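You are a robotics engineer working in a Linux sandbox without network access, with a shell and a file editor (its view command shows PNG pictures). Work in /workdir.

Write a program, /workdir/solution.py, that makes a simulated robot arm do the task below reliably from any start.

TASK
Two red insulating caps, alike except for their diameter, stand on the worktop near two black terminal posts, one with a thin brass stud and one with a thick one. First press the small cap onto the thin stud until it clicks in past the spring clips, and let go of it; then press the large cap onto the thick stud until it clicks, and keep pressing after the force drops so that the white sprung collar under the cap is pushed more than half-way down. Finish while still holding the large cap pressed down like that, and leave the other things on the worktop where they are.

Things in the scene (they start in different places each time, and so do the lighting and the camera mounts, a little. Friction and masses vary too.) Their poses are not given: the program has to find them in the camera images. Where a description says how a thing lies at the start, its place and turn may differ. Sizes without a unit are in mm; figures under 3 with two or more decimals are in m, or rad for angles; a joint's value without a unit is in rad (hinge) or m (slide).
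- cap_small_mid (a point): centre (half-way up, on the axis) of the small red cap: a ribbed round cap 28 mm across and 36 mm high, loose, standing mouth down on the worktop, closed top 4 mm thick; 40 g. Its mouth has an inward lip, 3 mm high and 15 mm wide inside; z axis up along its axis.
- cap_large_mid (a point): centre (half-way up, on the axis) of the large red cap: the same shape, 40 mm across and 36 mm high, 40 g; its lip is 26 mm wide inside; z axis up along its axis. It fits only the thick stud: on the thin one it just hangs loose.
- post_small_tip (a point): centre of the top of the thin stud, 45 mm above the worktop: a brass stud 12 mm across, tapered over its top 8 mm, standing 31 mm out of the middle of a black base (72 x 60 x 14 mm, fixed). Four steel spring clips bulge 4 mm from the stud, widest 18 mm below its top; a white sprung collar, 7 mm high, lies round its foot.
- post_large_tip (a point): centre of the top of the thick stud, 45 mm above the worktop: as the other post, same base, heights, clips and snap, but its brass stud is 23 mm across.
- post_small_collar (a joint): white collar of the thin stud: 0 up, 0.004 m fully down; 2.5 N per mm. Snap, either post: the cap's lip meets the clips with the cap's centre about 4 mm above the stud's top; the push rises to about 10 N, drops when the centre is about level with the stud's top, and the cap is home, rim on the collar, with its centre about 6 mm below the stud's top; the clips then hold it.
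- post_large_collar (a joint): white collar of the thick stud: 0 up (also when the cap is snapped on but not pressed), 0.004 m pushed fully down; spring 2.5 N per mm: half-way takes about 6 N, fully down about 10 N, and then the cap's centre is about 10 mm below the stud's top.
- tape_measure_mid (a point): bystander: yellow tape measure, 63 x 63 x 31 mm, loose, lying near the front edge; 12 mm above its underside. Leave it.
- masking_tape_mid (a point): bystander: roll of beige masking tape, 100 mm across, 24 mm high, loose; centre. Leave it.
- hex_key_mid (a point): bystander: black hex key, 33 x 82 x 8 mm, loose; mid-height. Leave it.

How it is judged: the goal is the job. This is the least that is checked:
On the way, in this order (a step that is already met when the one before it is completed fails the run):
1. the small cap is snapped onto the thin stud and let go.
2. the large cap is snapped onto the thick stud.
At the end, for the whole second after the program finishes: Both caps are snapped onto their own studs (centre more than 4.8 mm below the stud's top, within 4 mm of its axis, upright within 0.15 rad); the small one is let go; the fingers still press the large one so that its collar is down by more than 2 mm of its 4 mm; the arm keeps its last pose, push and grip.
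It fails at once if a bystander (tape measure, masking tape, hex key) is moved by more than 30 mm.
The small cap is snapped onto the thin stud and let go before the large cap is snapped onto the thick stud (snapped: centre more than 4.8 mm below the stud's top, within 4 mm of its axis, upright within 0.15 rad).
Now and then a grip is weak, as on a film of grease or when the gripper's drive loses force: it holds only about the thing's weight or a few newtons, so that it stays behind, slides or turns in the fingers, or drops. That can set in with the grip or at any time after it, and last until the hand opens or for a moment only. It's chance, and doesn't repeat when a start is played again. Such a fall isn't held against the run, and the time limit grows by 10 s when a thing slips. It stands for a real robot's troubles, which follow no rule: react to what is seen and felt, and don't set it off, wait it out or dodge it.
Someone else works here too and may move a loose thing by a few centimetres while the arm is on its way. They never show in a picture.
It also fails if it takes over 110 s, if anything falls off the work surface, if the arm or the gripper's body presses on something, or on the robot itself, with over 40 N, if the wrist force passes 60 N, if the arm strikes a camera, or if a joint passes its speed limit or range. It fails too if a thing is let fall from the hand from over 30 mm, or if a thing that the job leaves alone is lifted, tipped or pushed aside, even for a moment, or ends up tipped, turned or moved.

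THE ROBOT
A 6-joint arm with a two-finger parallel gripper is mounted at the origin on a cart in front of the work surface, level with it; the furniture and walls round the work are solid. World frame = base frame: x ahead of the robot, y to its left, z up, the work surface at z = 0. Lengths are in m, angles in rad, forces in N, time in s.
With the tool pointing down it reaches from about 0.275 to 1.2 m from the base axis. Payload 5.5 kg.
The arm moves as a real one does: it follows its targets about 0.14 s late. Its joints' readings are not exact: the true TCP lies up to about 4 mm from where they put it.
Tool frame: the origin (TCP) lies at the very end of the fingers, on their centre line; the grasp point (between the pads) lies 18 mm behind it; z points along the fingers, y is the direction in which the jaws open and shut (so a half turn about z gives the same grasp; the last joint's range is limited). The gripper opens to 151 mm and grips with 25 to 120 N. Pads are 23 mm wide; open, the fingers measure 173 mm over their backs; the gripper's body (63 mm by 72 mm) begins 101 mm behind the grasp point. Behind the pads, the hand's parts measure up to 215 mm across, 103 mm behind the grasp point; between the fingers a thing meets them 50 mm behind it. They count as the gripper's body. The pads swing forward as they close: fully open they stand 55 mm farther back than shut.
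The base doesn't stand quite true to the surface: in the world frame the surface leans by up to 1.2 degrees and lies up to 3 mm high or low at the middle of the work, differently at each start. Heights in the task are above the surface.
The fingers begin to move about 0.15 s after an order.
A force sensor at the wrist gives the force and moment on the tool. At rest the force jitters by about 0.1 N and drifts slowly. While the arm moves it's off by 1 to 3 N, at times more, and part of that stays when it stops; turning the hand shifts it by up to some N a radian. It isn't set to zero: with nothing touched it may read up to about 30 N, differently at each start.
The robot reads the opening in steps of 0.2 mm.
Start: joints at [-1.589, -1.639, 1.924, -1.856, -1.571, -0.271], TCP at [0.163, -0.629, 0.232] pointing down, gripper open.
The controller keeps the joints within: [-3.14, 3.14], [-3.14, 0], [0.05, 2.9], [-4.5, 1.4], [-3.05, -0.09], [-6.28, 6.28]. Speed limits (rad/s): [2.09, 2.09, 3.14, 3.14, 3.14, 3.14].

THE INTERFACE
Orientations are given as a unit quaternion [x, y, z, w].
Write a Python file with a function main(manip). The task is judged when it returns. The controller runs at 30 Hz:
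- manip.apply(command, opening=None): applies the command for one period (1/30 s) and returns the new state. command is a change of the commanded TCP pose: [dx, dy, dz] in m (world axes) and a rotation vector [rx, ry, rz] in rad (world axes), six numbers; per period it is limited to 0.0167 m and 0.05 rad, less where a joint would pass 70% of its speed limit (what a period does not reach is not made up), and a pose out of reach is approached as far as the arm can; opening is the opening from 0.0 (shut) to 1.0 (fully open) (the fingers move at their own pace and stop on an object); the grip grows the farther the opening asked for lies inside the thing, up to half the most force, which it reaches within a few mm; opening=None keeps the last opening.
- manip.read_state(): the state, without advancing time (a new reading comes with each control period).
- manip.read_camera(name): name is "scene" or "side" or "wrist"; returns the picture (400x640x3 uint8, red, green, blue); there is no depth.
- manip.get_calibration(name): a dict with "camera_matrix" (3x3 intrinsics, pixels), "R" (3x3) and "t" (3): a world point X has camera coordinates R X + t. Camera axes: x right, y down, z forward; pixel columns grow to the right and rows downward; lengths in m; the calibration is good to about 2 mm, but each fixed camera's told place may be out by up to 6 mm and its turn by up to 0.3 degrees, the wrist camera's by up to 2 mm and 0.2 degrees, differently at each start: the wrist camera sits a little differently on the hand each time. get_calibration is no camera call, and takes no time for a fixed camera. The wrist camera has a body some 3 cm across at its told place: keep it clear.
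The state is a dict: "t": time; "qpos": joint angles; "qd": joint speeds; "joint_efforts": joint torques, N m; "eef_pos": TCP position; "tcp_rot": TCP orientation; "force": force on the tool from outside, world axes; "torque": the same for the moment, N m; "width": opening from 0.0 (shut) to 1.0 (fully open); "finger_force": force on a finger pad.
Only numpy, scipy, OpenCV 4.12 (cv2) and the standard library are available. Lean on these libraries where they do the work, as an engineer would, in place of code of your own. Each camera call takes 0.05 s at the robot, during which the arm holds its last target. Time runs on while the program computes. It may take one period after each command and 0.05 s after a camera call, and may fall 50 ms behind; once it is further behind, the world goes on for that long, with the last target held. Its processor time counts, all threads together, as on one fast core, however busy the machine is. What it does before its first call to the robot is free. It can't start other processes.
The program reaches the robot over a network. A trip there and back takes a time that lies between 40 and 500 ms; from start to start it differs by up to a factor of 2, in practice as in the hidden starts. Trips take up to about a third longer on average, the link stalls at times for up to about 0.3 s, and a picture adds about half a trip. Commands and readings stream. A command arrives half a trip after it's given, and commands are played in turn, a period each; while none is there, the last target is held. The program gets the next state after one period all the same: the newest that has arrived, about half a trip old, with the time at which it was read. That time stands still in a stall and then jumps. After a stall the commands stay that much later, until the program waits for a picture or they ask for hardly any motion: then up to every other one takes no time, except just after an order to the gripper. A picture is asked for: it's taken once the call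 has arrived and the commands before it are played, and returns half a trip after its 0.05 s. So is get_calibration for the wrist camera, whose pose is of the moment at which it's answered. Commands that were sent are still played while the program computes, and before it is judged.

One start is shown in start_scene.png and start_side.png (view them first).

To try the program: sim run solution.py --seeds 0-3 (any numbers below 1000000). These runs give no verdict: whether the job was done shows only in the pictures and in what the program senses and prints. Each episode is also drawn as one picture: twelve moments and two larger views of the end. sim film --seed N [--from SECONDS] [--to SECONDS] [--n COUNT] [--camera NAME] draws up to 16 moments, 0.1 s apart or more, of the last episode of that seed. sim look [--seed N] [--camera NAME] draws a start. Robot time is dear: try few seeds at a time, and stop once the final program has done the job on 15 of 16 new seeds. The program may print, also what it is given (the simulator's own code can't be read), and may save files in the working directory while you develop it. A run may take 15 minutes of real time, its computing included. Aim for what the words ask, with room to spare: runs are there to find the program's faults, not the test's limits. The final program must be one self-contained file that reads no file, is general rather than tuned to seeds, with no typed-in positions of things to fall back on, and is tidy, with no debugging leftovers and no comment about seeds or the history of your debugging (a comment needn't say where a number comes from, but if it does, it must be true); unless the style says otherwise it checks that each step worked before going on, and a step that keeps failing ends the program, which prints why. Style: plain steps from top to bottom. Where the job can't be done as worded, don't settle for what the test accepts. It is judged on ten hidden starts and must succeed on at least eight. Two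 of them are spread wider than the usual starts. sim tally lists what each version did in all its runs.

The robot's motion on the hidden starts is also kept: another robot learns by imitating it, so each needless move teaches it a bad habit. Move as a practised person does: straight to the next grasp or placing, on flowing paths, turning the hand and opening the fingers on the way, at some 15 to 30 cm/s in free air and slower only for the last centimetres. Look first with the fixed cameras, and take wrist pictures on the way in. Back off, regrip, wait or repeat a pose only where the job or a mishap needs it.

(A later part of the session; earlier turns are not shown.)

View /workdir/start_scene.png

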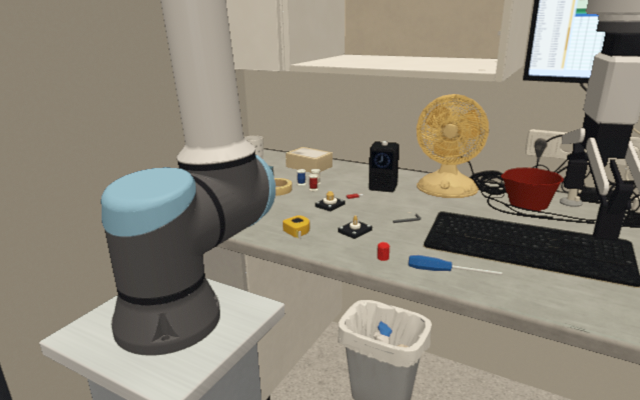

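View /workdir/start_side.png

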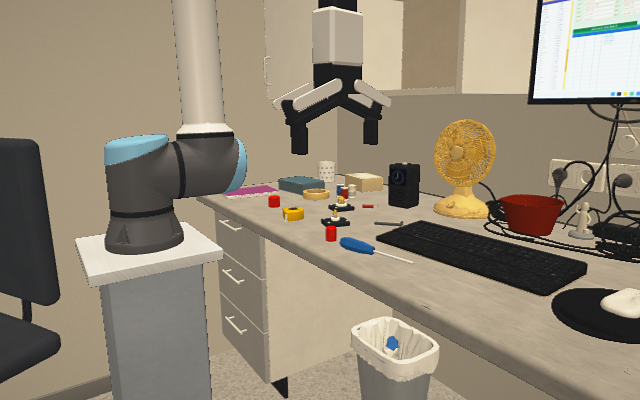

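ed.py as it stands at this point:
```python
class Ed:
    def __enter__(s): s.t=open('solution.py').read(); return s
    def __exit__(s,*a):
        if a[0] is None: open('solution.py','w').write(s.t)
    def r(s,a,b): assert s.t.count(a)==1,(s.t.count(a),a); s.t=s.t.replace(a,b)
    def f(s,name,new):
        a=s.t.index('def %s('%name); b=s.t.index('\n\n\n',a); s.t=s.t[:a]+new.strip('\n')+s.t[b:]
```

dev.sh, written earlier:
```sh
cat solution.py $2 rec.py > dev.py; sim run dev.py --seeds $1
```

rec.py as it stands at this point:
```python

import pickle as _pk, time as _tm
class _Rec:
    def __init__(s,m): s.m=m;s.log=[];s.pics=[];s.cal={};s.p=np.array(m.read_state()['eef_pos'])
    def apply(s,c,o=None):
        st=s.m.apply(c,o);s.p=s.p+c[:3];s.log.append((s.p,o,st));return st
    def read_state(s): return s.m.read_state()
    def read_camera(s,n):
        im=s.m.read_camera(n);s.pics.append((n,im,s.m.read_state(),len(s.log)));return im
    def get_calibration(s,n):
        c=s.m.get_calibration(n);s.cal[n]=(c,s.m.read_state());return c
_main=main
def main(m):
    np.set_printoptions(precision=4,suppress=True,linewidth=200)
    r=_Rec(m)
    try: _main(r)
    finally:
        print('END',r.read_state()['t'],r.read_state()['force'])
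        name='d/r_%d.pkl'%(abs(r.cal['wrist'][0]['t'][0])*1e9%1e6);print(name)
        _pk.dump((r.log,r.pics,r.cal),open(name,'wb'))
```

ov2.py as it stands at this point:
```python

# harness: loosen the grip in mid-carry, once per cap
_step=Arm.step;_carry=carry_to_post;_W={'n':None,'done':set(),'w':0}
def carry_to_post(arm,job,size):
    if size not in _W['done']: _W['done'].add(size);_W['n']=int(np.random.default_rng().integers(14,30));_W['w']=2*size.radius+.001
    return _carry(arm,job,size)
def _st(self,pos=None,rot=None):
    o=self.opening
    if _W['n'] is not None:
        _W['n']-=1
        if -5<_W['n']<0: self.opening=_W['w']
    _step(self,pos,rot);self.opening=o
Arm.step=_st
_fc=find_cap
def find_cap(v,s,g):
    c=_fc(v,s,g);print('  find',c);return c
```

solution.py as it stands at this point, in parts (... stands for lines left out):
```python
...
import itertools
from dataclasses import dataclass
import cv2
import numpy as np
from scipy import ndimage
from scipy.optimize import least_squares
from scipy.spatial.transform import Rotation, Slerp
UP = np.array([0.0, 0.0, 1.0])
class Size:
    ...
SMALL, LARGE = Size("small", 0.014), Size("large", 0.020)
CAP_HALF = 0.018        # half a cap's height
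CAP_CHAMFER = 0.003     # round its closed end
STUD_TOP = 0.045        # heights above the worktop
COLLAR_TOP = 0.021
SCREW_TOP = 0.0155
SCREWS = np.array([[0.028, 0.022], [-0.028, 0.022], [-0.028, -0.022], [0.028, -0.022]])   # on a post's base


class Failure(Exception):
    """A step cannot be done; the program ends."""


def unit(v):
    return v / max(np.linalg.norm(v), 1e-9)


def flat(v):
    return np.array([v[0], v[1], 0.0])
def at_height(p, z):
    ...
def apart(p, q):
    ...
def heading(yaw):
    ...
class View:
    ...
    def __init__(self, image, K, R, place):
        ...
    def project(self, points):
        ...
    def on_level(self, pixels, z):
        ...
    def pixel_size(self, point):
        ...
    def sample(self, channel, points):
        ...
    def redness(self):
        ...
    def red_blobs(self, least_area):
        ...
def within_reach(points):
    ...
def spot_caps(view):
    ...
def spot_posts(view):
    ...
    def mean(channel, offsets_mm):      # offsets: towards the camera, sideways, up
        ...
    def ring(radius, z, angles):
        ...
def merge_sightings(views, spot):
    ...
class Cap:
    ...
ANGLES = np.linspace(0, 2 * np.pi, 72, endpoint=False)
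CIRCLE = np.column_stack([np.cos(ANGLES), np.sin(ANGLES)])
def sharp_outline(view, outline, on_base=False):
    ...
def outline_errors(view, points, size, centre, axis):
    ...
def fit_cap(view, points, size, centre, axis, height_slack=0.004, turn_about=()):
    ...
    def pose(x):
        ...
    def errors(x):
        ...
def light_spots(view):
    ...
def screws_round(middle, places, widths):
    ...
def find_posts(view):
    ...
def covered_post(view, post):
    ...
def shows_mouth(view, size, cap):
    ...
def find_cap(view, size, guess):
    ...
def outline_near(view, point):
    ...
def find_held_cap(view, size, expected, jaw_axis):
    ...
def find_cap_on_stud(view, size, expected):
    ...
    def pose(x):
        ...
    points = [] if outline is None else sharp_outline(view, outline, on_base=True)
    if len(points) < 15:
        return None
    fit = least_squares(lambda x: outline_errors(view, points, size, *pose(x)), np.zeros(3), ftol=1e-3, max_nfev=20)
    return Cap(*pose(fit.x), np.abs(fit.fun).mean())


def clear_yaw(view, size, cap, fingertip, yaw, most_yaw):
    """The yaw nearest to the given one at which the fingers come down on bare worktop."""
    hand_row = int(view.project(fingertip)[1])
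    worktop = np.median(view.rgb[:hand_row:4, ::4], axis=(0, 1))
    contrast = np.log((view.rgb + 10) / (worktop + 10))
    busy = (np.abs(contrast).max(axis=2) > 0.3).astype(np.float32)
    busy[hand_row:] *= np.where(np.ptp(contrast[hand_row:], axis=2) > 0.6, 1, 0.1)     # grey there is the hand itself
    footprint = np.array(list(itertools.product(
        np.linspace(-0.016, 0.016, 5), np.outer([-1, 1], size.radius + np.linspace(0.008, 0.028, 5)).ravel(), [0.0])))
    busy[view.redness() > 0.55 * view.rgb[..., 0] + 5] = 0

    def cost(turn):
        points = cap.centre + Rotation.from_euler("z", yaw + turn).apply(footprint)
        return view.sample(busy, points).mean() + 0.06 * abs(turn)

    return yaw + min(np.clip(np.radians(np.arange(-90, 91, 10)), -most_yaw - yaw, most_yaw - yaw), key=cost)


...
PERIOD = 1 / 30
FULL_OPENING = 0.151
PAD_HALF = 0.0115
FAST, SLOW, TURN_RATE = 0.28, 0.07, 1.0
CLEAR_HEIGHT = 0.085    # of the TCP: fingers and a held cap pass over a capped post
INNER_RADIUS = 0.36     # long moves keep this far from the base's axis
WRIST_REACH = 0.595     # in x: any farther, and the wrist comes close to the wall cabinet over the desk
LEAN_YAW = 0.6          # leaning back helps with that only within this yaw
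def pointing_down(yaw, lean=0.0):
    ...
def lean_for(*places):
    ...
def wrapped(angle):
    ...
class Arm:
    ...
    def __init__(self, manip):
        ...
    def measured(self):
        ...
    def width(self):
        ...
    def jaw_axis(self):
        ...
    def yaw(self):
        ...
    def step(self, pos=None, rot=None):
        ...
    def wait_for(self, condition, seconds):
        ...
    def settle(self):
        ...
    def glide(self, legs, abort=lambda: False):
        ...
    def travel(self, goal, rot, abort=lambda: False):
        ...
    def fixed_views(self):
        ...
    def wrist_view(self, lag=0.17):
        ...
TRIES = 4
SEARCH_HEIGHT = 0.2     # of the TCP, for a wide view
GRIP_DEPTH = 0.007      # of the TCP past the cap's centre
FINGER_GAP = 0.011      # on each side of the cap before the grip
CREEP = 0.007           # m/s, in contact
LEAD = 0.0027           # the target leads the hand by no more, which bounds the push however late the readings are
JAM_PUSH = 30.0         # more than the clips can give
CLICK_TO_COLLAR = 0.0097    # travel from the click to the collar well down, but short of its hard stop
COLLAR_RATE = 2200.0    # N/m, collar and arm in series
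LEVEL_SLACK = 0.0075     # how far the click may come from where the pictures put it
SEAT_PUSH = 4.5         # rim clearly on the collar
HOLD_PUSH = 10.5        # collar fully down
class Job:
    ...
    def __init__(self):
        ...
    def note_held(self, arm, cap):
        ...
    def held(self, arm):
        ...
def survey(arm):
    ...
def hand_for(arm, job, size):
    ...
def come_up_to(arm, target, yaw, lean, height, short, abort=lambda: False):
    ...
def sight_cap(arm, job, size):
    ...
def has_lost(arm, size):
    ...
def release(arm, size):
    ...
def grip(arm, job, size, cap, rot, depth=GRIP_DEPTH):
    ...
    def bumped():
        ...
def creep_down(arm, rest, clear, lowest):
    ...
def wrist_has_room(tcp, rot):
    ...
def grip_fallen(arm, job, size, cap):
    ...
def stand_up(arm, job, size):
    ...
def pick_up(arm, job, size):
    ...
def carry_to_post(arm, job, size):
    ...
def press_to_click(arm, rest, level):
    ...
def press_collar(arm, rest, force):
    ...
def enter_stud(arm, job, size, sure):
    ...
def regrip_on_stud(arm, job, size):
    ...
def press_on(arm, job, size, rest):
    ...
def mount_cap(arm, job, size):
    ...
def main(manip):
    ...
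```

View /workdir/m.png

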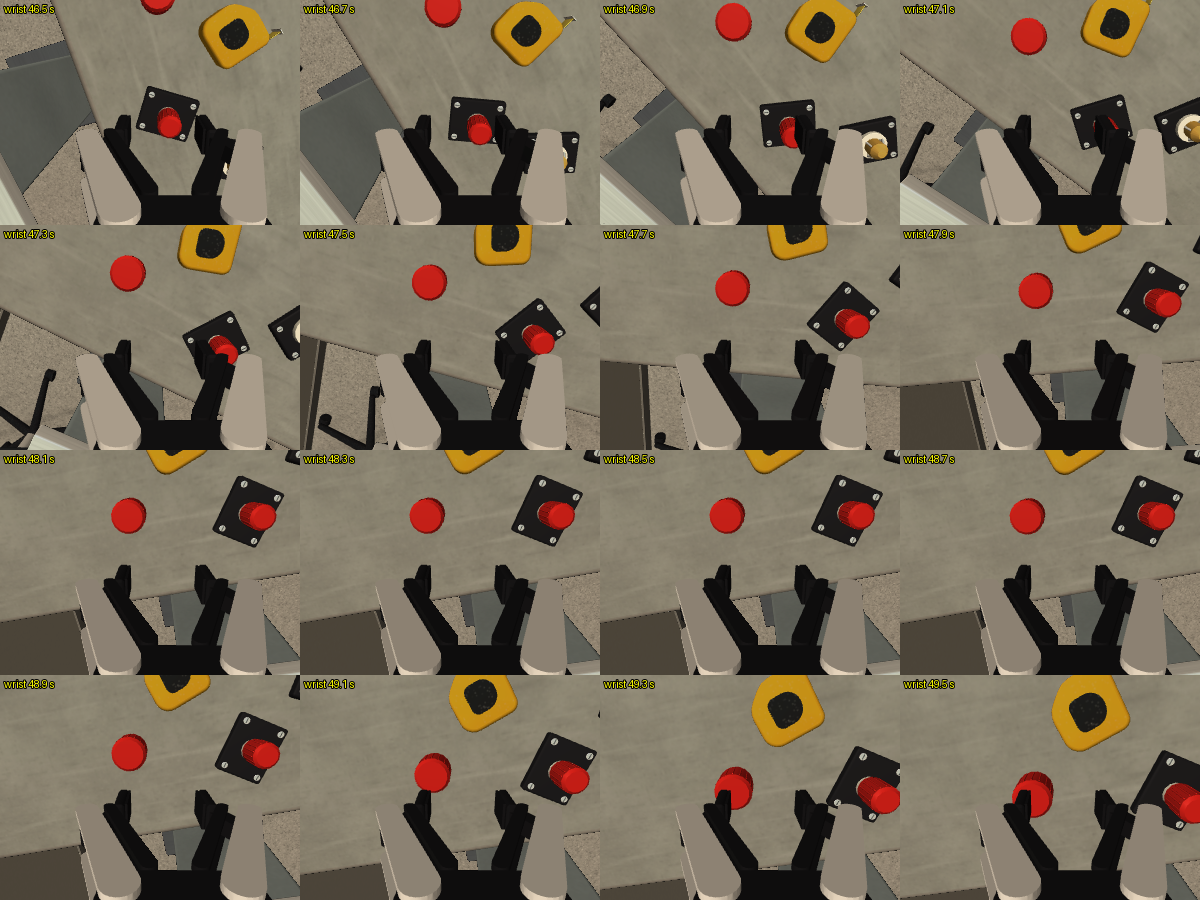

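```bash
cd /workdir; python3 - <<'E'
t=open('solution.py').read()
head=t[:t.index('def clear_yaw(')]
tail='''def clutter_in(view, fingertip):
    """Cells of the worktop on which a wrist picture shows something other than a cap."""
    hand_row = int(view.project(fingertip)[1]) // 4
    rgb = view.rgb[::4, ::4]
    contrast = np.log((rgb + 10) / (np.median(rgb[:hand_row], axis=(0, 1)) + 10))
    busy = np.ptp(contrast, axis=2) > 0.6
    busy[:hand_row] |= np.abs(contrast[:hand_row]).max(axis=2) > 0.4        # lower down, grey is the hand itself
    busy &= ~ndimage.binary_dilation(view.redness()[::4, ::4] > 0.55 * rgb[..., 0] + 5, iterations=2)
    places = view.on_level(4 * np.argwhere(busy)[:, ::-1], 0.015)
    return set(map(tuple, np.round(places[:, :2] / CELL).astype(int).tolist()))


# ---------------------------------------------------------------- the arm

PERIOD = 1 / 30
FULL_OPENING = 0.151
PAD_HALF = 0.0115
HAND_LENGTH = 0.4       # from the TCP to the wrist
WRIST_OFFSET = 0.174    # sideways, from the plane through the base's axis
FAST, SLOW, TURN_RATE = 0.28, 0.07, 1.1
CLEAR_HEIGHT = 0.085    # of the TCP: fingers and a held cap pass over a capped post
INNER_RADIUS = 0.35     # the wrist keeps this far from the base's axis where it can
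MOST_SWING = 0.42       # of the base joint: not far beyond, the shoulder meets the chair behind the cart
WRIST_REACH = 0.595     # in x: not far beyond, the wrist meets the wall cabinet over the desk
LEAN_YAW = 0.6          # leaning back keeps the wrist off the cabinet only within this yaw


def hand_rotation(yaw, lean):
    """The hand pointing down, its camera on the side that the yaw points to, its wrist leaning the other way."""
    return Rotation.from_euler("xyz", [np.pi, -lean, yaw])


def lean_for(*places):
    """The lean that keeps the wrist off the cabinet at all these places."""
    return np.arctan(max(max(place[0] for place in places) - WRIST_REACH, 0) / 0.28)


def base_swing(wrist):
    return np.arctan2(wrist[1], wrist[0]) - np.arcsin(min(WRIST_OFFSET / np.hypot(*wrist[:2]), 1))


def wrist_has_room(tcp, yaw, lean):
    """Whether leaning like this keeps the arm off its own base, the chair and the cabinet."""
    wrist = tcp - HAND_LENGTH * np.sin(lean) * heading(yaw)
    return (np.hypot(*wrist[:2]) >= min(INNER_RADIUS, np.hypot(*tcp[:2]))
            and base_swing(wrist) <= max(MOST_SWING, base_swing(tcp)) and wrist[0] < WRIST_REACH + 0.01)


class Arm:
    """Keeps the commanded pose (pos, yaw, lean) and opening, and the newest state."""

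    def __init__(self, manip):
        self.manip = manip
        told = manip.get_calibration("wrist")
        self.state = manip.read_state()
        self.pos, rot = self.measured()
        side = rot.apply([1, 0, 0])
        self.yaw, self.lean = np.arctan2(side[1], side[0]), np.arcsin(side[2])
        self.opening = FULL_OPENING
        self.wrist_K = told["camera_matrix"]
        self.wrist_R = told["R"] @ rot.as_matrix()
        self.wrist_place = rot.inv().apply(-told["R"].T @ told["t"] - self.pos)

    @property
    def rot(self):
        return hand_rotation(self.yaw, self.lean)

    def measured(self):
        return np.array(self.state["eef_pos"]), Rotation.from_quat(self.state["tcp_rot"])

    def width(self):
        return self.state["width"] * FULL_OPENING

    def is_empty(self):
        """Whether the fingers, told to grip, have met nothing."""
        return self.width() < self.opening + 0.003

    def step(self, pos=None, yaw=None, lean=None):
        """One period towards the given pose."""
        before = self.rot
        shift = np.zeros(3) if pos is None else np.clip(pos - self.pos, -0.0096, 0.0096)
        self.pos = self.pos + shift
        if yaw is not None:
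            self.yaw, self.lean = yaw, lean
        turn = (self.rot * before.inv()).as_rotvec()
        self.state = self.manip.apply(np.append(shift, turn), self.opening / FULL_OPENING)

    def wait(self, seconds, until=lambda: False):
        for _ in range(round(seconds / PERIOD)):
            if until():
                break
            self.step()
        return until()

    def settle(self):
        """Wait until the readings show the arm at rest on its last target."""
        self.wait(0.2)
        self.wait(0.8, lambda: np.linalg.norm(self.measured()[0] - self.pos) < 0.003
                  and np.abs(self.state["qd"]).max() < 0.004)

    def glide(self, legs, abort=lambda: False):
        """One flowing move through legs of (position, yaw, lean, speed); False if it was aborted."""
        times, poses = [0.0], [np.r_[self.pos, self.yaw, self.lean]]
        for pos, yaw, lean, speed in legs:
            poses.append(np.r_[pos, yaw, lean])
            change = poses[-1] - poses[-2]
            times.append(times[-1] + max(np.linalg.norm(change[:3]) / speed, np.hypot(*change[3:]) / TURN_RATE, 1e-3))
        window = np.hanning(13)[1:-1] / np.hanning(13).sum()    # rounds the corners, the start and the stop
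        clock = np.arange(2 - len(window), times[-1] / PERIOD + len(window)) * PERIOD
        path = [np.convolve(np.interp(clock, times, values), window, "valid") for values in np.transpose(poses)]
        for pose in np.transpose(path):
            self.step(pose[:3], pose[3], pose[4])
            if abort():
                return False
        return True

    def travel(self, goal, yaw, lean, abort=lambda: False):
        """Rise to the clear height and fly to the goal, turning on the way; a steep lean is kept to the ends."""
        start = at_height(self.pos, max(self.pos[2], CLEAR_HEIGHT))
        first, last = (0.0 if abs(angle) > 0.5 else angle for angle in (self.lean, lean))
        inner = min(INNER_RADIUS, np.hypot(*start[:2]), np.hypot(*goal[:2]))
        legs = [(start, self.yaw, self.lean, 0.2), (start, self.yaw, first, FAST)]
        for share in np.linspace(0.1, 1, 10):
            pos = start + share * (goal - start)
            pos[:2] *= max(inner / np.hypot(*pos[:2]), 1)
            legs.append((pos, self.yaw + share * (yaw - self.yaw), first + share * (last - first), FAST))
        return self.glide(legs + [(goal, yaw, lean, FAST)], abort)

    def fixed_views(self):
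        views = []
        for name in ("side", "scene"):
            told = self.manip.get_calibration(name)
            views.append(View(self.manip.read_camera(name), told["camera_matrix"], told["R"], -told["R"].T @ told["t"]))
        return views

    def wrist_view(self, lag=0.17):
        """A wrist picture, once the arm has had this long to catch up with its target."""
        self.wait(lag)
        image = self.manip.read_camera("wrist")
        self.state = self.manip.read_state()
        if not self.wait(1.5, lambda: np.linalg.norm(self.measured()[0] - self.pos) < 0.003):      # a stale reading
            raise Failure("the arm does not reach its target")
        pos, rot = self.measured()
        return View(image, self.wrist_K, self.wrist_R @ rot.inv().as_matrix(), pos + rot.apply(self.wrist_place))


# ---------------------------------------------------------------- finding and gripping a cap

TRIES = 4
SEARCH_HEIGHT = 0.2     # of the TCP, for a wide view
GRIP_DEPTH = 0.007      # of the TCP past the cap's centre
FINGER_GAP = 0.011      # on each side of the cap before the grip
SQUEEZE = 0.010         # the opening asked for lies this far inside the cap


class Job:
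    """What is known so far."""

    def __init__(self, caps, posts):
        self.caps, self.posts = caps, posts     # by size: the latest place of the cap's centre and of the stud's top
        self.free_spot = {}                     # by size: where the cap first stood
        self.clutter = set()                    # cells of the worktop with something on them
        self.in_hand = None                     # the held cap, in the tool frame

    def note_held(self, arm, cap):
        self.in_hand = Cap(arm.rot.inv().apply(cap.centre - arm.pos), arm.rot.inv().apply(cap.axis), cap.misfit)

    def held(self, arm):
        return Cap(arm.pos + arm.rot.apply(self.in_hand.centre), arm.rot.apply(self.in_hand.axis), self.in_hand.misfit)

    def upright_lean(self):
        """The hand's lean at which the held cap is upright."""
        return np.arctan2(self.in_hand.axis[0], -self.in_hand.axis[2])

    def crowding(self, size, place, yaw, lean):
        """A cost for the open hand round a cap at this place: the cells under it with something on them."""
        others = [*self.posts.values()] + [centre for other, centre in self.caps.items() if other is not size]
        points = np.vstack([CELL * np.reshape(list(self.clutter), (-1, 2))] + [p[:2] + 0.02 * CIRCLE for p in others])
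        back = (points - place[:2]) @ heading(yaw)[:2] * np.copysign(1, -lean)
        aside = (points - place[:2]) @ heading(yaw + np.pi / 2)[:2]
        under = (np.abs(aside) < size.radius + 0.028) & (back > -0.017) & (back < 0.017 + 0.05 * np.tan(abs(lean)))
        return under.sum() + (0 if wrist_has_room(place, yaw, lean) else 1e4)


def survey(arm):
    """Rough places, by size, of the caps and of the posts that the fixed cameras can see."""
    views = arm.fixed_views()
    seen = merge_sightings(views, spot_caps)[:2]
    seen = sorted((cap for cap in seen if cap[0] > 0.72 * seen[0][0]), key=lambda cap: cap[2])
    sizes = [LARGE] if len(seen) == 1 and seen[0][2] > SMALL.radius + LARGE.radius else [SMALL, LARGE]
    caps = {size: cap[1] for size, cap in zip(sizes, seen)}
    seen = sorted(merge_sightings(views, spot_posts)[:2], key=lambda post: post[2])
    posts = {SMALL: seen[0][1], LARGE: seen[-1][1]} if seen else {}
    return caps, posts


def hand_for(arm, job, size):
    """The yaw and lean for taking this cap to its post: turned just enough for the camera to face the post."""
    cap, post = job.caps[size], job.posts[size]
    course = np.arctan2(post[1] - cap[1], post[0] - cap[0]) if apart(cap, post) > 0.06 else arm.yaw
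    lean = lean_for(cap, post)
    most_yaw = LEAN_YAW if lean else np.pi / 2
    return np.clip(np.clip(arm.yaw, course - 1.2, course + 1.2), -most_yaw, most_yaw), lean


def come_up_to(arm, target, yaw, lean, height, short, abort=lambda: False):
    """Fly towards a target and stop short of it, so that the hand does not hide it from the wrist camera."""
    ahead, aside = heading(yaw), heading(yaw + np.pi / 2)
    bearing = (target - arm.pos) @ aside / max(apart(target, arm.pos), 0.1)
    goal = at_height(target - (short + 0.6 * lean * height) * ahead - short * bearing * aside, height)
    goal[:2] *= max(0.3 / np.hypot(*goal[:2]), 1)
    if height == SEARCH_HEIGHT:     # up here the camera, too, must keep off the cabinet
        goal[0] = min(goal[0], WRIST_REACH - 0.04)
    excess = base_swing(goal - HAND_LENGTH * np.sin(lean) * ahead) - MOST_SWING
    return arm.travel(Rotation.from_euler("z", -max(excess, 0)).apply(goal), yaw, lean, abort)


def look_for_cap(arm, job, size, guess):
    view = arm.wrist_view()
    job.clutter |= clutter_in(view, arm.pos + arm.rot.apply([PAD_HALF + 0.005, 0, 0]))
    return find_cap(view, size, guess)


def sight_cap(arm, job, size):
    """Go to the cap and find it exactly; if it is not where it was thought, look again from higher up."""
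    arm.opening = 2 * (size.radius + FINGER_GAP)
    middle = at_height(np.mean(list(job.posts.values()), axis=0), CAP_HALF)
    for attempt in range(TRIES):
        guess = job.caps.get(size, middle)
        if size in job.caps:
            come_up_to(arm, guess, *hand_for(arm, job, size), max(CLEAR_HEIGHT, guess[2] + 0.05), 0.022)
            cap = look_for_cap(arm, job, size, guess)
            if cap:
                job.caps[size] = cap.centre
                job.free_spot.setdefault(size, cap.centre)
                return cap
        print(f"searching for the {size.name} cap")
        below = middle if attempt % 2 else guess
        come_up_to(arm, below, np.clip(arm.yaw, -LEAN_YAW, LEAN_YAW), lean_for(below), SEARCH_HEIGHT, 0.04)
        cap = look_for_cap(arm, job, size, guess)
        other = job.caps.get(other_size(size))
        places = [cap.centre] if cap else [p for p in survey(arm)[0].values() if other is None or apart(p, other) > 0.13]
        job.caps[size] = places[0] if places else guess
    raise Failure(f"the {size.name} cap cannot be found")


def release(arm):
    """Open the fingers from a grip until they are clear of the cap."""
    span = arm.opening + SQUEEZE
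    arm.opening = span + 2 * FINGER_GAP
    if not arm.wait(3, lambda: arm.width() > span + 0.003):
        raise Failure("the fingers do not open")


def grip(arm, job, cap, span, yaw, lean, depth=GRIP_DEPTH):
    """Come in along the fingers and close them on the cap; False, with the fingers open, if that fails."""
    arm.opening = span + 2 * FINGER_GAP
    along = hand_rotation(yaw, lean).apply(UP)
    goal = cap.centre + depth * along
    legs = [(goal, yaw, lean, SLOW)]
    if np.linalg.norm(goal - arm.pos) > 0.04:
        legs = [(goal - 0.045 * along, yaw, lean, 0.18), (goal - 0.015 * along, yaw, lean, 0.1)] + legs
    rest = arm.state["force"]
    if not arm.glide(legs, lambda: arm.state["force"][2] - rest[2] > 15):
        back = arm.measured()[0] - 0.01 * along
        for _ in range(6):
            arm.step(back)
        return False
    # Shut gently: the pads swing forward, and would ram the cap against what it stands on.
    for opening in np.linspace(span + FINGER_GAP, span - SQUEEZE, 9):
        arm.opening = opening
        arm.step()
    arm.wait(1.2, lambda: arm.state["finger_force"] > 30 or arm.is_empty())
    if arm.is_empty() or arm.state["finger_force"] < 20 or arm.width() > span + 0.004:
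        release(arm)
        return False
    job.note_held(arm, cap)
    return True


def grip_fallen(arm, job, size, cap):
    """Grip a cap that does not stand mouth down, if there is room with the wrist leaning towards its closed end."""
    top, steep, across = np.arctan2(cap.axis[1], cap.axis[0]), np.pi / 4, 2 * size.radius
    if cap.axis[2] < -0.7:      # the options are (cost, span, yaw, lean)
        options = [(0, across, yaw, -steep) for yaw in ANGLES[::3]]
    else:
        steep = min(steep, np.arccos(cap.axis[2]))
        options = [(0, across, top, -steep), (0, across, top + np.pi, steep), (1, across, top, -0.78 * steep),
                   (6, across, top, 0), (6, across, top + np.pi, 0)]
        if abs(cap.axis[2]) < 0.2:
            options += [(9, 2 * CAP_HALF, top + turn, 0) for turn in (-np.pi / 2, np.pi / 2)]
    _, span, yaw, lean = min(
        (cost + abs(wrapped(yaw)) + job.crowding(size, cap.centre, yaw, lean), span, wrapped(yaw), lean)
        for cost, span, yaw, lean in options)
    if not wrist_has_room(cap.centre, yaw, lean):
        raise Failure(f"the {size.name} cap has rolled out of reach")
    depth = min(GRIP_DEPTH, (size.radius - 0.005 - PAD_HALF * np.sin(abs(lean))) / np.cos(lean))
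    arm.travel(cap.centre - 0.045 * hand_rotation(yaw, lean).apply(UP) + 0.04 * UP, yaw, lean)
    arm.settle()
    return grip(arm, job, cap, span, yaw, lean, depth)


def set_down(arm, job, size):
    """Put the held cap on its free spot: mouth down if the hand can lean so far, else lying ready for a next grip."""
    spot, lean = job.free_spot[size], job.upright_lean()
    by_ends = abs(job.in_hand.axis[1]) > 0.7
    lying = by_ends or abs(lean) > 1.0
    if lying:
        spot = spot + (size.radius - CAP_HALF) * UP
        lean = 0.0 if by_ends else lean - np.copysign(np.pi / 2, lean)

    def cost(yaw):
        top = hand_rotation(yaw, lean).apply(job.in_hand.axis)
        next_grips = [np.arctan2(top[1], top[0]) + turn for turn in (-0.15, 0.15) if lying]
        return (abs(yaw - arm.yaw) + job.crowding(size, spot, yaw, lean)
                + sum(job.crowding(size, spot, next_yaw, -np.pi / 4) for next_yaw in next_grips))

    yaw = min(wrapped(ANGLES[::2]), key=cost)
    goal = spot - hand_rotation(yaw, lean).apply(job.in_hand.centre)
    if (arm.travel(at_height(goal, CLEAR_HEIGHT), yaw, lean, arm.is_empty)
            and arm.glide([(goal + 0.025 * UP, yaw, lean, 0.18), (goal + 0.006 * UP, yaw, lean, SLOW)], arm.is_empty)):
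        arm.settle()
        for push, height in creep_down(arm, arm.state["force"], arm.pos[2], goal[2] - 0.006):
            if push > 2:
                arm.step(at_height(arm.pos, height))
                break
    job.caps[size] = at_height(arm.measured()[0], CAP_HALF)
    release(arm)


def pick_up(arm, job, size):
    """Find the cap and grip it from above, first standing it up if it has fallen over."""
    for _ in range(2 * TRIES):
        cap = sight_cap(arm, job, size)
        if cap.axis[2] > 0.94:
            lean = lean_for(cap.centre, job.posts[size])
            yaw = min(np.clip(arm.yaw + np.radians(np.arange(-90, 91, 15)), -2.5, 2.5),
                      key=lambda yaw: 6 * abs(yaw - arm.yaw) + job.crowding(size, cap.centre, yaw, lean))
            if grip(arm, job, cap, 2 * size.radius, yaw, lean):
                return
            print(f"no firm grip on the {size.name} cap")
            continue
        again = look_for_cap(arm, job, size, cap.centre)
        if again and apart(again.centre, cap.centre) < 0.002:       # it has stopped rolling
            print(f"standing the {size.name} cap up")
            if grip_fallen(arm, job, size, again):
                set_down(arm, job, size)
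    raise Failure(f"the {size.name} cap cannot be gripped")


# ---------------------------------------------------------------- taking it to its post and pressing it on

CREEP = 0.008               # m/s, in contact
LEAD = 0.0027               # the target leads the hand by no more, which bounds the push however late the readings are
JAM_PUSH = 30.0             # more than the clips resist
CLICK_TO_COLLAR = 0.0097    # travel from the click until the collar is well down, but short of its hard stop
LEVEL_SLACK = 0.0075        # how far the click may come from where the pictures put it
COLLAR_RATE = 2200.0        # N/m, collar and arm in series
SEAT_PUSH = 4.5             # rim clearly on the collar
HOLD_PUSH = 10.5            # collar fully down


def carry_to_post(arm, job, size):
    """Bring the cap up to its post and measure both in one picture; False if the cap is lost on the way."""
    other, height = other_size(size), CLEAR_HEIGHT
    for _ in range(2 * TRIES):
        guess, cap = job.posts[size], None
        if come_up_to(arm, guess, *hand_for(arm, job, size), height, 0.048, arm.is_empty):
            view = arm.wrist_view()
            cap = find_held_cap(view, size, job.held(arm), heading(arm.yaw + np.pi / 2))
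        if cap is None or arm.is_empty():
            job.caps[size] = at_height(arm.measured()[0], CAP_HALF)
            return False
        job.note_held(arm, cap)
        found = find_posts(view)
        if size in found and height == CLEAR_HEIGHT:
            job.posts.update(found)
            return True
        print(f"searching for the {size.name} cap's post")
        if size in found:
            height = CLEAR_HEIGHT
        elif other in found and apart(found[other], guess) < 0.04 < apart(job.posts[other], guess):
            job.posts[size], height = job.posts[other], CLEAR_HEIGHT        # the two were mixed up
        elif height == CLEAR_HEIGHT:
            height = SEARCH_HEIGHT
        else:
            job.posts[size] = max(survey(arm)[1].values(), key=lambda p: apart(p, job.posts[other]), default=guess)
            height = CLEAR_HEIGHT
        job.posts.update(found)
    raise Failure(f"the {size.name} cap's post cannot be found")


def enter_stud(arm, job, size, sure):
    """Bring the cap upright over the stud, and on down to the clips if its pose is sure; returns the force at rest."""
    rest = arm.state["force"]
    yaw, lean = arm.yaw, job.upright_lean()
    level = job.posts[size] - hand_rotation(yaw, lean).apply(job.in_hand.centre)
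    legs = [(level + 0.034 * UP, yaw, lean, 0.16), (level + 0.022 * UP, yaw, lean, 0.05)]
    if not sure:
        arm.glide(legs)
        arm.settle()
        return arm.state["force"]
    if not arm.glide(legs + [(level + 0.005 * UP, yaw, lean, 0.03)], lambda: arm.state["force"][2] - rest[2] > 10):
        arm.step(at_height(arm.pos, arm.state["eef_pos"][2]))
    return rest


def creep_down(arm, rest, clear, lowest):
    """Creep down, giving way sideways, and yield each push and height; nothing solid is expected above `clear`."""
    start = arm.pos
    for _ in range(round(8 / PERIOD)):
        push, height = arm.state["force"] - rest, arm.state["eef_pos"][2]
        if height < lowest or arm.is_empty():
            return
        yield push[2], height
        sideways = np.sign(push[:2]) * np.clip(np.abs(push[:2]) - 0.5, 0, 4)
        xy = np.clip(arm.pos[:2] + 0.0007 * PERIOD * sideways, start[:2] - 0.005, start[:2] + 0.005)
        floor = min(height - LEAD, clear) if push[2] < 5 else height - LEAD
        arm.step(at_height(xy, np.clip(floor, arm.pos[2] - CREEP * PERIOD, arm.pos[2])))


def press_to_click(arm, rest, level):
    """Press the cap past the clips, which give with the TCP at about this level; False if it fails."""
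    peak, peak_height = 0.0, level
    for push, height in creep_down(arm, rest, level + 0.001, level - 0.014):
        if push > peak:
            peak, peak_height = push, height
        if push > JAM_PUSH:     # stuck, or, if deep enough, already past the clips and on the collar's stop
            arm.step(at_height(arm.pos, height + 0.001))
            print("DBG jam", (height - level) * 1000)
            return height < level - CLICK_TO_COLLAR + LEVEL_SLACK
        if peak > 6 and push < 0.4 * peak:
            print("DBG click", round(peak, 1), round((peak_height - level) * 1000, 1), arm.state["t"])
            if abs(peak_height - level) < LEVEL_SLACK:
                return arm.glide([(at_height(arm.pos, peak_height - CLICK_TO_COLLAR), arm.yaw, arm.lean, 0.025)])
            peak = 0.0          # not the clips: it slid off the stud's tip, or in the fingers
    return False


def press_collar(arm, rest, force, lowest):
    """Bring the push on the collar up to about this force; False if it does not build up."""
    for _ in range(TRIES):
        arm.settle()
        lacking = force - (arm.state["force"][2] - rest[2])
        print("DBG collar", arm.state["force"] - rest, arm.state["t"])
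        if lacking < 1.5:
            return True
        if arm.pos[2] < lowest:
            break
        arm.glide([(arm.pos - min(lacking / COLLAR_RATE, 0.002) * UP, arm.yaw, arm.lean, 0.025)])
    return False


def regrip_on_stud(arm, job, size):
    """Let the cap rest on its stud, grip it anew and set it straight; returns the force at rest, or None."""
    post = job.posts[size]
    release(arm)
    view = arm.wrist_view()
    cap = find_cap_on_stud(view, size, Cap(covered_post(view, post), UP, 0.0))
    print("DBG released", cap and ((cap.centre - post) * 1000, cap.axis, cap.misfit))
    if cap is None or cap.misfit > 2 or cap.axis[2] < 0.9 or abs(cap.centre[2] - post[2]) > 0.016:
        return None
    rest = arm.state["force"]
    axis = unit(cap.axis[2] * UP + (cap.axis @ heading(arm.yaw)) * heading(arm.yaw))    # the jaws square it sideways
    centre = post + np.clip(cap.centre[2] - post[2], -0.006, 0.004) * UP + CAP_HALF * (axis - UP)
    if not grip(arm, job, Cap(centre, axis, cap.misfit), 2 * size.radius, arm.yaw, lean_for(post)):
        return None
    lean = job.upright_lean()
    straight = at_height(post, centre[2]) - hand_rotation(arm.yaw, lean).apply(job.in_hand.centre)
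    arm.glide([(straight, arm.yaw, lean, SLOW)])
    arm.settle()
    return rest


def press_on(arm, job, size, rest):
    """Snap the held cap on and press the collar down, the large cap's fully; False if the cap is off the stud."""
    post = job.caps[size] = job.posts[size]
    force = HOLD_PUSH if size is LARGE else SEAT_PUSH
    for _ in range(TRIES):
        level = post[2] - arm.rot.apply(job.in_hand.centre)[2]
        if press_to_click(arm, rest, level) and press_collar(arm, rest, force, level - 0.015):
            # A cap that slides up between the fingers can feel like a click, so look that it has not.
            cap = find_cap_on_stud(arm.wrist_view(0), size, job.held(arm))
            print("DBG slide", cap and ((cap.centre - job.held(arm).centre) * 1000, cap.axis, cap.misfit), "at", arm.rot.inv().apply(job.held(arm).centre - post) * 1000)
            in_place = cap and cap.centre[2] - job.held(arm).centre[2] < 0.0035 and cap.axis[2] > 0.987
            if in_place and arm.state["force"][2] - rest[2] > force - 2.5:
                return True
        print(f"the {size.name} cap slid in the fingers or stuck; gripping it anew")
        rest = regrip_on_stud(arm, job, size)
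        if rest is None:
            return False
    raise Failure(f"the {size.name} cap does not go home on its stud")


def mount_cap(arm, job, size):
    """Take a cap from wherever it is to home on its stud, still held and pressed."""
    for _ in range(2 * TRIES):
        pick_up(arm, job, size)
        gripped = job.in_hand
        print("DBG picked", arm.state["t"], round(gripped.misfit, 2), job.caps[size], arm.yaw)
        if not carry_to_post(arm, job, size):
            print(f"the {size.name} cap slipped out of the fingers")
            continue
        print("DBG carried", job.in_hand, job.posts[size], arm.yaw)
        if abs(job.upright_lean()) > 0.5 or not wrist_has_room(job.posts[size], arm.yaw, job.upright_lean()):
            print(f"the {size.name} cap sits in the fingers at an angle that does not suit its post")
            set_down(arm, job, size)
            continue
        unmoved = np.linalg.norm(job.in_hand.centre - gripped.centre) < 0.006 and job.in_hand.axis @ gripped.axis > 0.998
        rest = enter_stud(arm, job, size, unmoved and job.in_hand.misfit < 0.8)
        if press_on(arm, job, size, rest):
            return
        print(f"the {size.name} cap is not on its stud")
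    raise Failure(f"the {size.name} cap keeps getting away")


def main(manip):
    arm = Arm(manip)
    try:
        job = Job(*survey(arm))
        print("DBG survey", job.caps.values(), job.posts.values())
        if not job.posts:
            raise Failure("the fixed cameras show no post")
        mount_cap(arm, job, SMALL)
        release(arm)
        mount_cap(arm, job, LARGE)
        print("both caps are on; holding the large one down")
    except Failure as failure:
        print(f"stopped: {failure}")
'''
open('solution.py','w').write(head+tail)
from ed import Ed
with Ed() as e:
    e.r("\n\nclass Failure","CELL = 0.004            # of the map of things on the worktop\n\n\nclass Failure")
    e.r("def unit(v):","def other_size(size):\n    return LARGE if size is SMALL else SMALL\n\n\ndef wrapped(angle):\n    return (angle + np.pi) % (2 * np.pi) - np.pi\n\n\ndef unit(v):")
    e.r("wrist[0] < WRIST_REACH + 0.01)","wrist[0] < WRIST_REACH + 0.025)")
E
cat > rec.py <<'E'

import pickle as _pk
class _Rec:
    def __init__(s,m): s.m=m;s.log=[];s.pics=[];s.cal={};s.p=np.array(m.read_state()['eef_pos'])
    def apply(s,c,o=None):
        st=s.m.apply(c,o);s.p=s.p+c[:3];s.log.append((s.p,o,st));return st
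    def read_state(s): return s.m.read_state()
    def read_camera(s,n):
        im=s.m.read_camera(n);s.pics.append((n,im,s.m.read_state(),len(s.log)))
        if n=='wrist': s.dump()
        return im
    def get_calibration(s,n):
        c=s.m.get_calibration(n);s.cal[n]=(c,s.m.read_state())
        if n=='wrist': s.name='d/r_%d.pkl'%(abs(c['t'][0])*1e9%1e6);print(s.name)
        return c
    def dump(s): _pk.dump((s.log,s.pics,s.cal),open(s.name,'wb'))
_main=main
def main(m):
    np.set_printoptions(precision=4,suppress=True,linewidth=200)
    r=_Rec(m)
    try: _main(r)
    finally: print('END',r.read_state()['t'],'maxq1',max(x[2]['qpos'][0] for x in r.log));r.dump()
E
sed -i 's/def _st(self,pos=None,rot=None)/def _st(self,*a)/; s/_step(self,pos,rot)/_step(self,*a)/' ov2.py
python3 - <<'E'
import re
src=open('t1.py').read().split('T=[]')[0].replace('part1','solution');exec(src)
out=[]
for s in range(48):
    v=view('side',s);xs=np.arange(-.26,-.12,.002);g=v.sample(v.rgb[...,0],np.c_[xs,xs*0+.23,xs*0+.17]);k=np.flatnonzero(g<.55*g[-1]);out.append(int(xs[k[-1]]*1000) if len(k) else None)
print('chair edge x',out)
E
sh dev.sh 9-11 ov2.py
```

```text
chair edge x [-199, -189, -195, -205, -207, -193, -189, -195, -207, -197, -179, -199, -203, -201, -209, -207, -187, -147, -191, -191, -187, -185, -187, -189, -199, -193, -187, -201, -191, -201, -209, -193, -207, -191, -205, -171, -197, -209, -209, -201, -203, -193, -203, -201, -199, -169, -205, -205]
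seed 9: ran (73.51 s, 0.68 s of it while the program computed)
  peaks (forces smoothed over 0.04 s; joint_speed as a share of its limit): {'wrist_N': 39.2, 'joint_speed': 0.53}; upsets: ['cap_small was moved 22 mm at 2.5 s']
  printed:
    d/r_846607.pkl
    DBG survey dict_values([array([ 0.3835, -0.2629,  0.018 ]), array([0.47  , 0.3018, 0.018 ])]) dict_values([array([ 0.4954, -0.0285,  0.045 ]), array([0.6014, 0.1309, 0.045 ])])
      find Cap(centre=array([ 0.3679, -0.2814,  0.0189]), axis=array([0., 0., 1.]), misfit=np.float64(0.314663378525587))
    DBG picked 4.8917 0.31 [ 0.3679 -0.2814  0.0189] -0.07465281868003905
    the small cap slipped out of the fingers
      find Cap(centre=array([ 0.3841, -0.2519,  0.0158]), axis=array([-0.1117, -0.9937,  0.    ]), misfit=np.float64(0.16756256251010793))
      find Cap(centre=array([ 0.3842, -0.2511,  0.0167]), axis=array([-0.061 , -0.9981,  0.    ]), misfit=np.float64(0.38997576504381404))
    standing the small cap up
      find Cap(centre=array([ 0.3684, -0.2868,  0.0193]), axis=array([0., 0., 1.]), misfit=np.float64(0.3302526952757167))
    DBG picked 22.3917 0.33 [ 0.3684 -0.2868  0.0193] 1.5707963267948966
    DBG carried Cap(centre=array([ 0.0001,  0.0006, -0.0061]), axis=array([-0.,  0., -1.]), misfit=np.float64(0.24504033926165739)) [ 0.501  -0.0325  0.0441] 1.5707963267948966
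    DBG click 19.3 -1.1 27.6583
    DBG collar [-2.1129  0.6137  7.3442] 28.5917
    DBG slide (array([ 0.8024, -2.3794, -6.1771]), array([ 0.0446, -0.1322,  0.9902]), np.float64(1.1278861916215566)) at [-0.7927 -0.5962 10.7674]
      find Cap(centre=array([0.485 , 0.3051, 0.0168]), axis=array([0., 0., 1.]), misfit=np.float64(0.21215978860066784))
    DBG picked 33.4833 0.21 [0.485  0.3051 0.0168] 0.28495880501091897
    the large cap slipped out of the fingers
      find Cap(centre=array([0.5022, 0.202 , 0.0191]), axis=array([-0.8392, -0.5438,  0.    ]), misfit=np.float64(0.2635336844885323))
      find Cap(centre=array([0.5027, 0.2017, 0.0189]), axis=array([-0.8397, -0.543 ,  0.    ]), misfit=np.float64(0.2564992701204742))
    standing the large cap up
      find Cap(centre=array([0.4864, 0.3041, 0.0179]), axis=array([-0.3543, -0.9351,  0.    ]), misfit=np.float64(0.2502081820319392))
      find Cap(centre=array([0.4864, 0.3043, 0.0178]), axis=array([-0.3534, -0.9355,  0.    ]), misfit=np.float64(0.23910666565052086))
    standing the large cap up
      find Cap(centre=array([0.4887, 0.3067, 0.0169]), axis=array([0., 0., 1.]), misfit=np.float64(0.22247798037565783))
    DBG picked 65.1 0.22 [0.4887 0.3067 0.0169] -1.1235987755982988
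    DBG carried Cap(centre=array([-0.0003,  0.0011, -0.005 ]), axis=array([ 0.0229,  0.    , -0.9997]), misfit=np.float64(0.3538896917160167)) [0.6161 0.129  0.0416] -0.6
    DBG click 20.1 1.0 69.8
    DBG collar [-1.9192 -0.0138  7.3943] 70.825
    DBG collar [-2.9675 -0.0568 10.4501] 71.5583
    DBG slide (array([-0.3768,  0.1464, -1.0415]), array([-0.0209,  0.0081,  0.9997]), np.float64(0.48162463948673945)) at [-1.6167  0.9114 10.1206]
    both caps are on; holding the large one down
    END 72.0 maxq1 0.3064809938727714
seed 10: ran (38.79 s, 0.07 s of it while the program computed)
  peaks (forces smoothed over 0.04 s; joint_speed as a share of its limit): {'wrist_N': 37.36, 'joint_speed': 0.35}
  printed:
    d/r_845950.pkl
    DBG survey dict_values([array([ 0.3825, -0.2672,  0.018 ]), array([0.4646, 0.2178, 0.018 ])]) dict_values([array([0.6278, 0.15  , 0.045 ]), array([ 0.5511, -0.0707,  0.045 ])])
      find Cap(centre=array([ 0.3799, -0.2734,  0.0174]), axis=array([0., 0., 1.]), misfit=np.float64(0.262084047918105))
    DBG picked 5.6917 0.26 [ 0.3799 -0.2734  0.0174] -0.16068680327093254
    the small cap slipped out of the fingers
      find Cap(centre=array([ 0.4296, -0.1724,  0.0182]), axis=array([0., 0., 1.]), misfit=np.float64(0.26221585037990053))
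    DBG picked 10.7667 0.26 [ 0.4296 -0.1724  0.0182] -0.15943626690065277
    DBG carried Cap(centre=array([-0.0006, -0.0012, -0.0037]), axis=array([ 0.1164,  0.    , -0.9932]), misfit=np.float64(0.18708657869352527)) [0.6253 0.1415 0.0448] -0.15943626690065277
    DBG click 16.4 -2.6 16.9167
    DBG collar [-1.5813 -0.1906  6.6962] 17.95
    DBG slide (array([-0.9934, -0.0583, -5.052 ]), array([-0.0552, -0.0032,  0.9985]), np.float64(0.5525978426923939)) at [-2.7879  1.004  12.0398]
      find Cap(centre=array([0.4498, 0.1735, 0.02  ]), axis=array([0., 0., 1.]), misfit=np.float64(0.25715033657721076))
    DBG picked 22.6583 0.26 [0.4498 0.1735 0.02  ] -0.15943626690065277
    DBG carried Cap(centre=array([-0.0003, -0.0014, -0.0065]), axis=array([ 0.,  0., -1.]), misfit=np.float64(0.23871307608948242)) [ 0.5481 -0.0767  0.0449] -0.15943626690065277
    DBG click 13.1 -8.8 29.725
    the large cap slid in the fingers or stuck; gripping it anew
    DBG released (array([-0.1589, -0.0975, -4.2948]), array([0.0398, 0.0007, 0.9992]), np.float64(0.6516108690025456))
    DBG jam -8.486672843245437
    DBG collar [ 2.1357 -1.0199  7.8978] 36.0583
    DBG collar [-0.0046 -0.2372 12.2398] 36.8333
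    DBG slide (array([-2.32  ,  0.726 , -7.8613]), array([-0.1289,  0.0403,  0.9908]), np.float64(0.8248735808267779)) at [-1.7708 -0.2627  8.6067]
    both caps are on; holding the large one down
    END 37.2833 maxq1 0.09083987958143964
seed 11: stopped at 65.73 s: the arm or the gripper's body pressed on something with over 40 N (gripper body/arm wrist3 on wall_cabinet_c3) (65.73 s, 1.58 s of it while the program computed)
  peaks (forces smoothed over 0.04 s; joint_speed as a share of its limit): {'wrist_N': 45.3, 'joint_speed': 0.44}
  printed:
    d/r_847226.pkl
    DBG survey dict_values([array([ 0.3465, -0.2987,  0.018 ]), array([0.4478, 0.1413, 0.018 ])]) dict_values([array([ 0.4551, -0.0046,  0.045 ]), array([ 0.4848, -0.0992,  0.045 ])])
      find Cap(centre=array([ 0.3513, -0.3008,  0.0167]), axis=array([0., 0., 1.]), misfit=np.float64(0.2594015623306976))
    DBG picked 4.95 0.26 [ 0.3513 -0.3008  0.0167] 0.01694823967996384
    the small cap slipped out of the fingers
      find Cap(centre=array([ 0.3573, -0.2686,  0.0124]), axis=array([-0.1996, -0.9799,  0.    ]), misfit=np.float64(0.1388729323520201))
      find Cap(centre=array([ 0.3585, -0.2665,  0.0125]), axis=array([-0.1988, -0.98  ,  0.    ]), misfit=np.float64(0.13956135503997033))
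      find Cap(centre=array([ 0.357 , -0.2667,  0.0119]), axis=array([-0.2   , -0.9798,  0.    ]), misfit=np.float64(0.1538722824294625))
      find Cap(centre=array([ 0.3568, -0.2664,  0.0119]), axis=array([-0.1991, -0.98  ,  0.    ]), misfit=np.float64(0.17279258041015838))
    standing the small cap up
      find Cap(centre=array([ 0.3564, -0.2677,  0.0116]), axis=array([-0.201 , -0.9796,  0.    ]), misfit=np.float64(0.19122307823069631))
      find Cap(centre=array([ 0.3571, -0.2677,  0.013 ]), axis=array([-0.1521, -0.9884,  0.    ]), misfit=np.float64(0.39339822428288035))
    standing the small cap up
      find Cap(centre=array([ 0.3508, -0.3012,  0.012 ]), axis=array([0.7755, 0.6313, 0.    ]), misfit=np.float64(0.17239703857036381))
      find Cap(centre=array([ 0.3508, -0.301 ,  0.0122]), axis=array([0.774 , 0.6331, 0.    ]), misfit=np.float64(0.18365546131037128))
    standing the small cap up
      find Cap(centre=array([ 0.3484, -0.3026,  0.0168]), axis=array([0., 0., 1.]), misfit=np.float64(0.2777618868354616))
    DBG picked 46.6417 0.28 [ 0.3484 -0.3026  0.0168] 0.0323763054336903
    DBG carried Cap(centre=array([ 0.    ,  0.001 , -0.0047]), axis=array([-0.,  0., -1.]), misfit=np.float64(0.2945477220862965)) [ 0.4213 -0.01    0.0397] 0.0323763054336903
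    DBG click 15.9 1.5 51.425
    DBG collar [-1.4746  1.0754  7.9037] 52.3917
    DBG slide (array([-1.0093, -0.1032, -3.2789]), array([-0.0561, -0.0057,  0.9984]), np.float64(1.1110224676348832)) at [-0.2118 -0.4342  8.174 ]
      find Cap(centre=array([0.4494, 0.1351, 0.0165]), axis=array([0., 0., 1.]), misfit=np.float64(0.18951528029233727))
    DBG picked 56.825 0.19 [0.4494 0.1351 0.0165] -0.18340673977804925
    the large cap slipped out of the fingers
      find None
    searching for the large cap
      find None
      find Cap(centre=array([ 0.6648, -0.0127,  0.0187]), axis=array([-0.4447,  0.8957,  0.    ]), misfit=np.float64(0.2854868042072846))
      find Cap(centre=array([ 0.6634, -0.0127,  0.0189]), axis=array([-0.4456,  0.8952,  0.    ]), misfit=np.float64(0.28867798540308975))
    standing the large cap up
seed 9 drawn, picture: /workdir/pics/film_20_9.png
seed 10 drawn, picture: /workdir/pics/film_20_10.png
seed 11 drawn, picture: /workdir/pics/film_20_11.png
3 run
```

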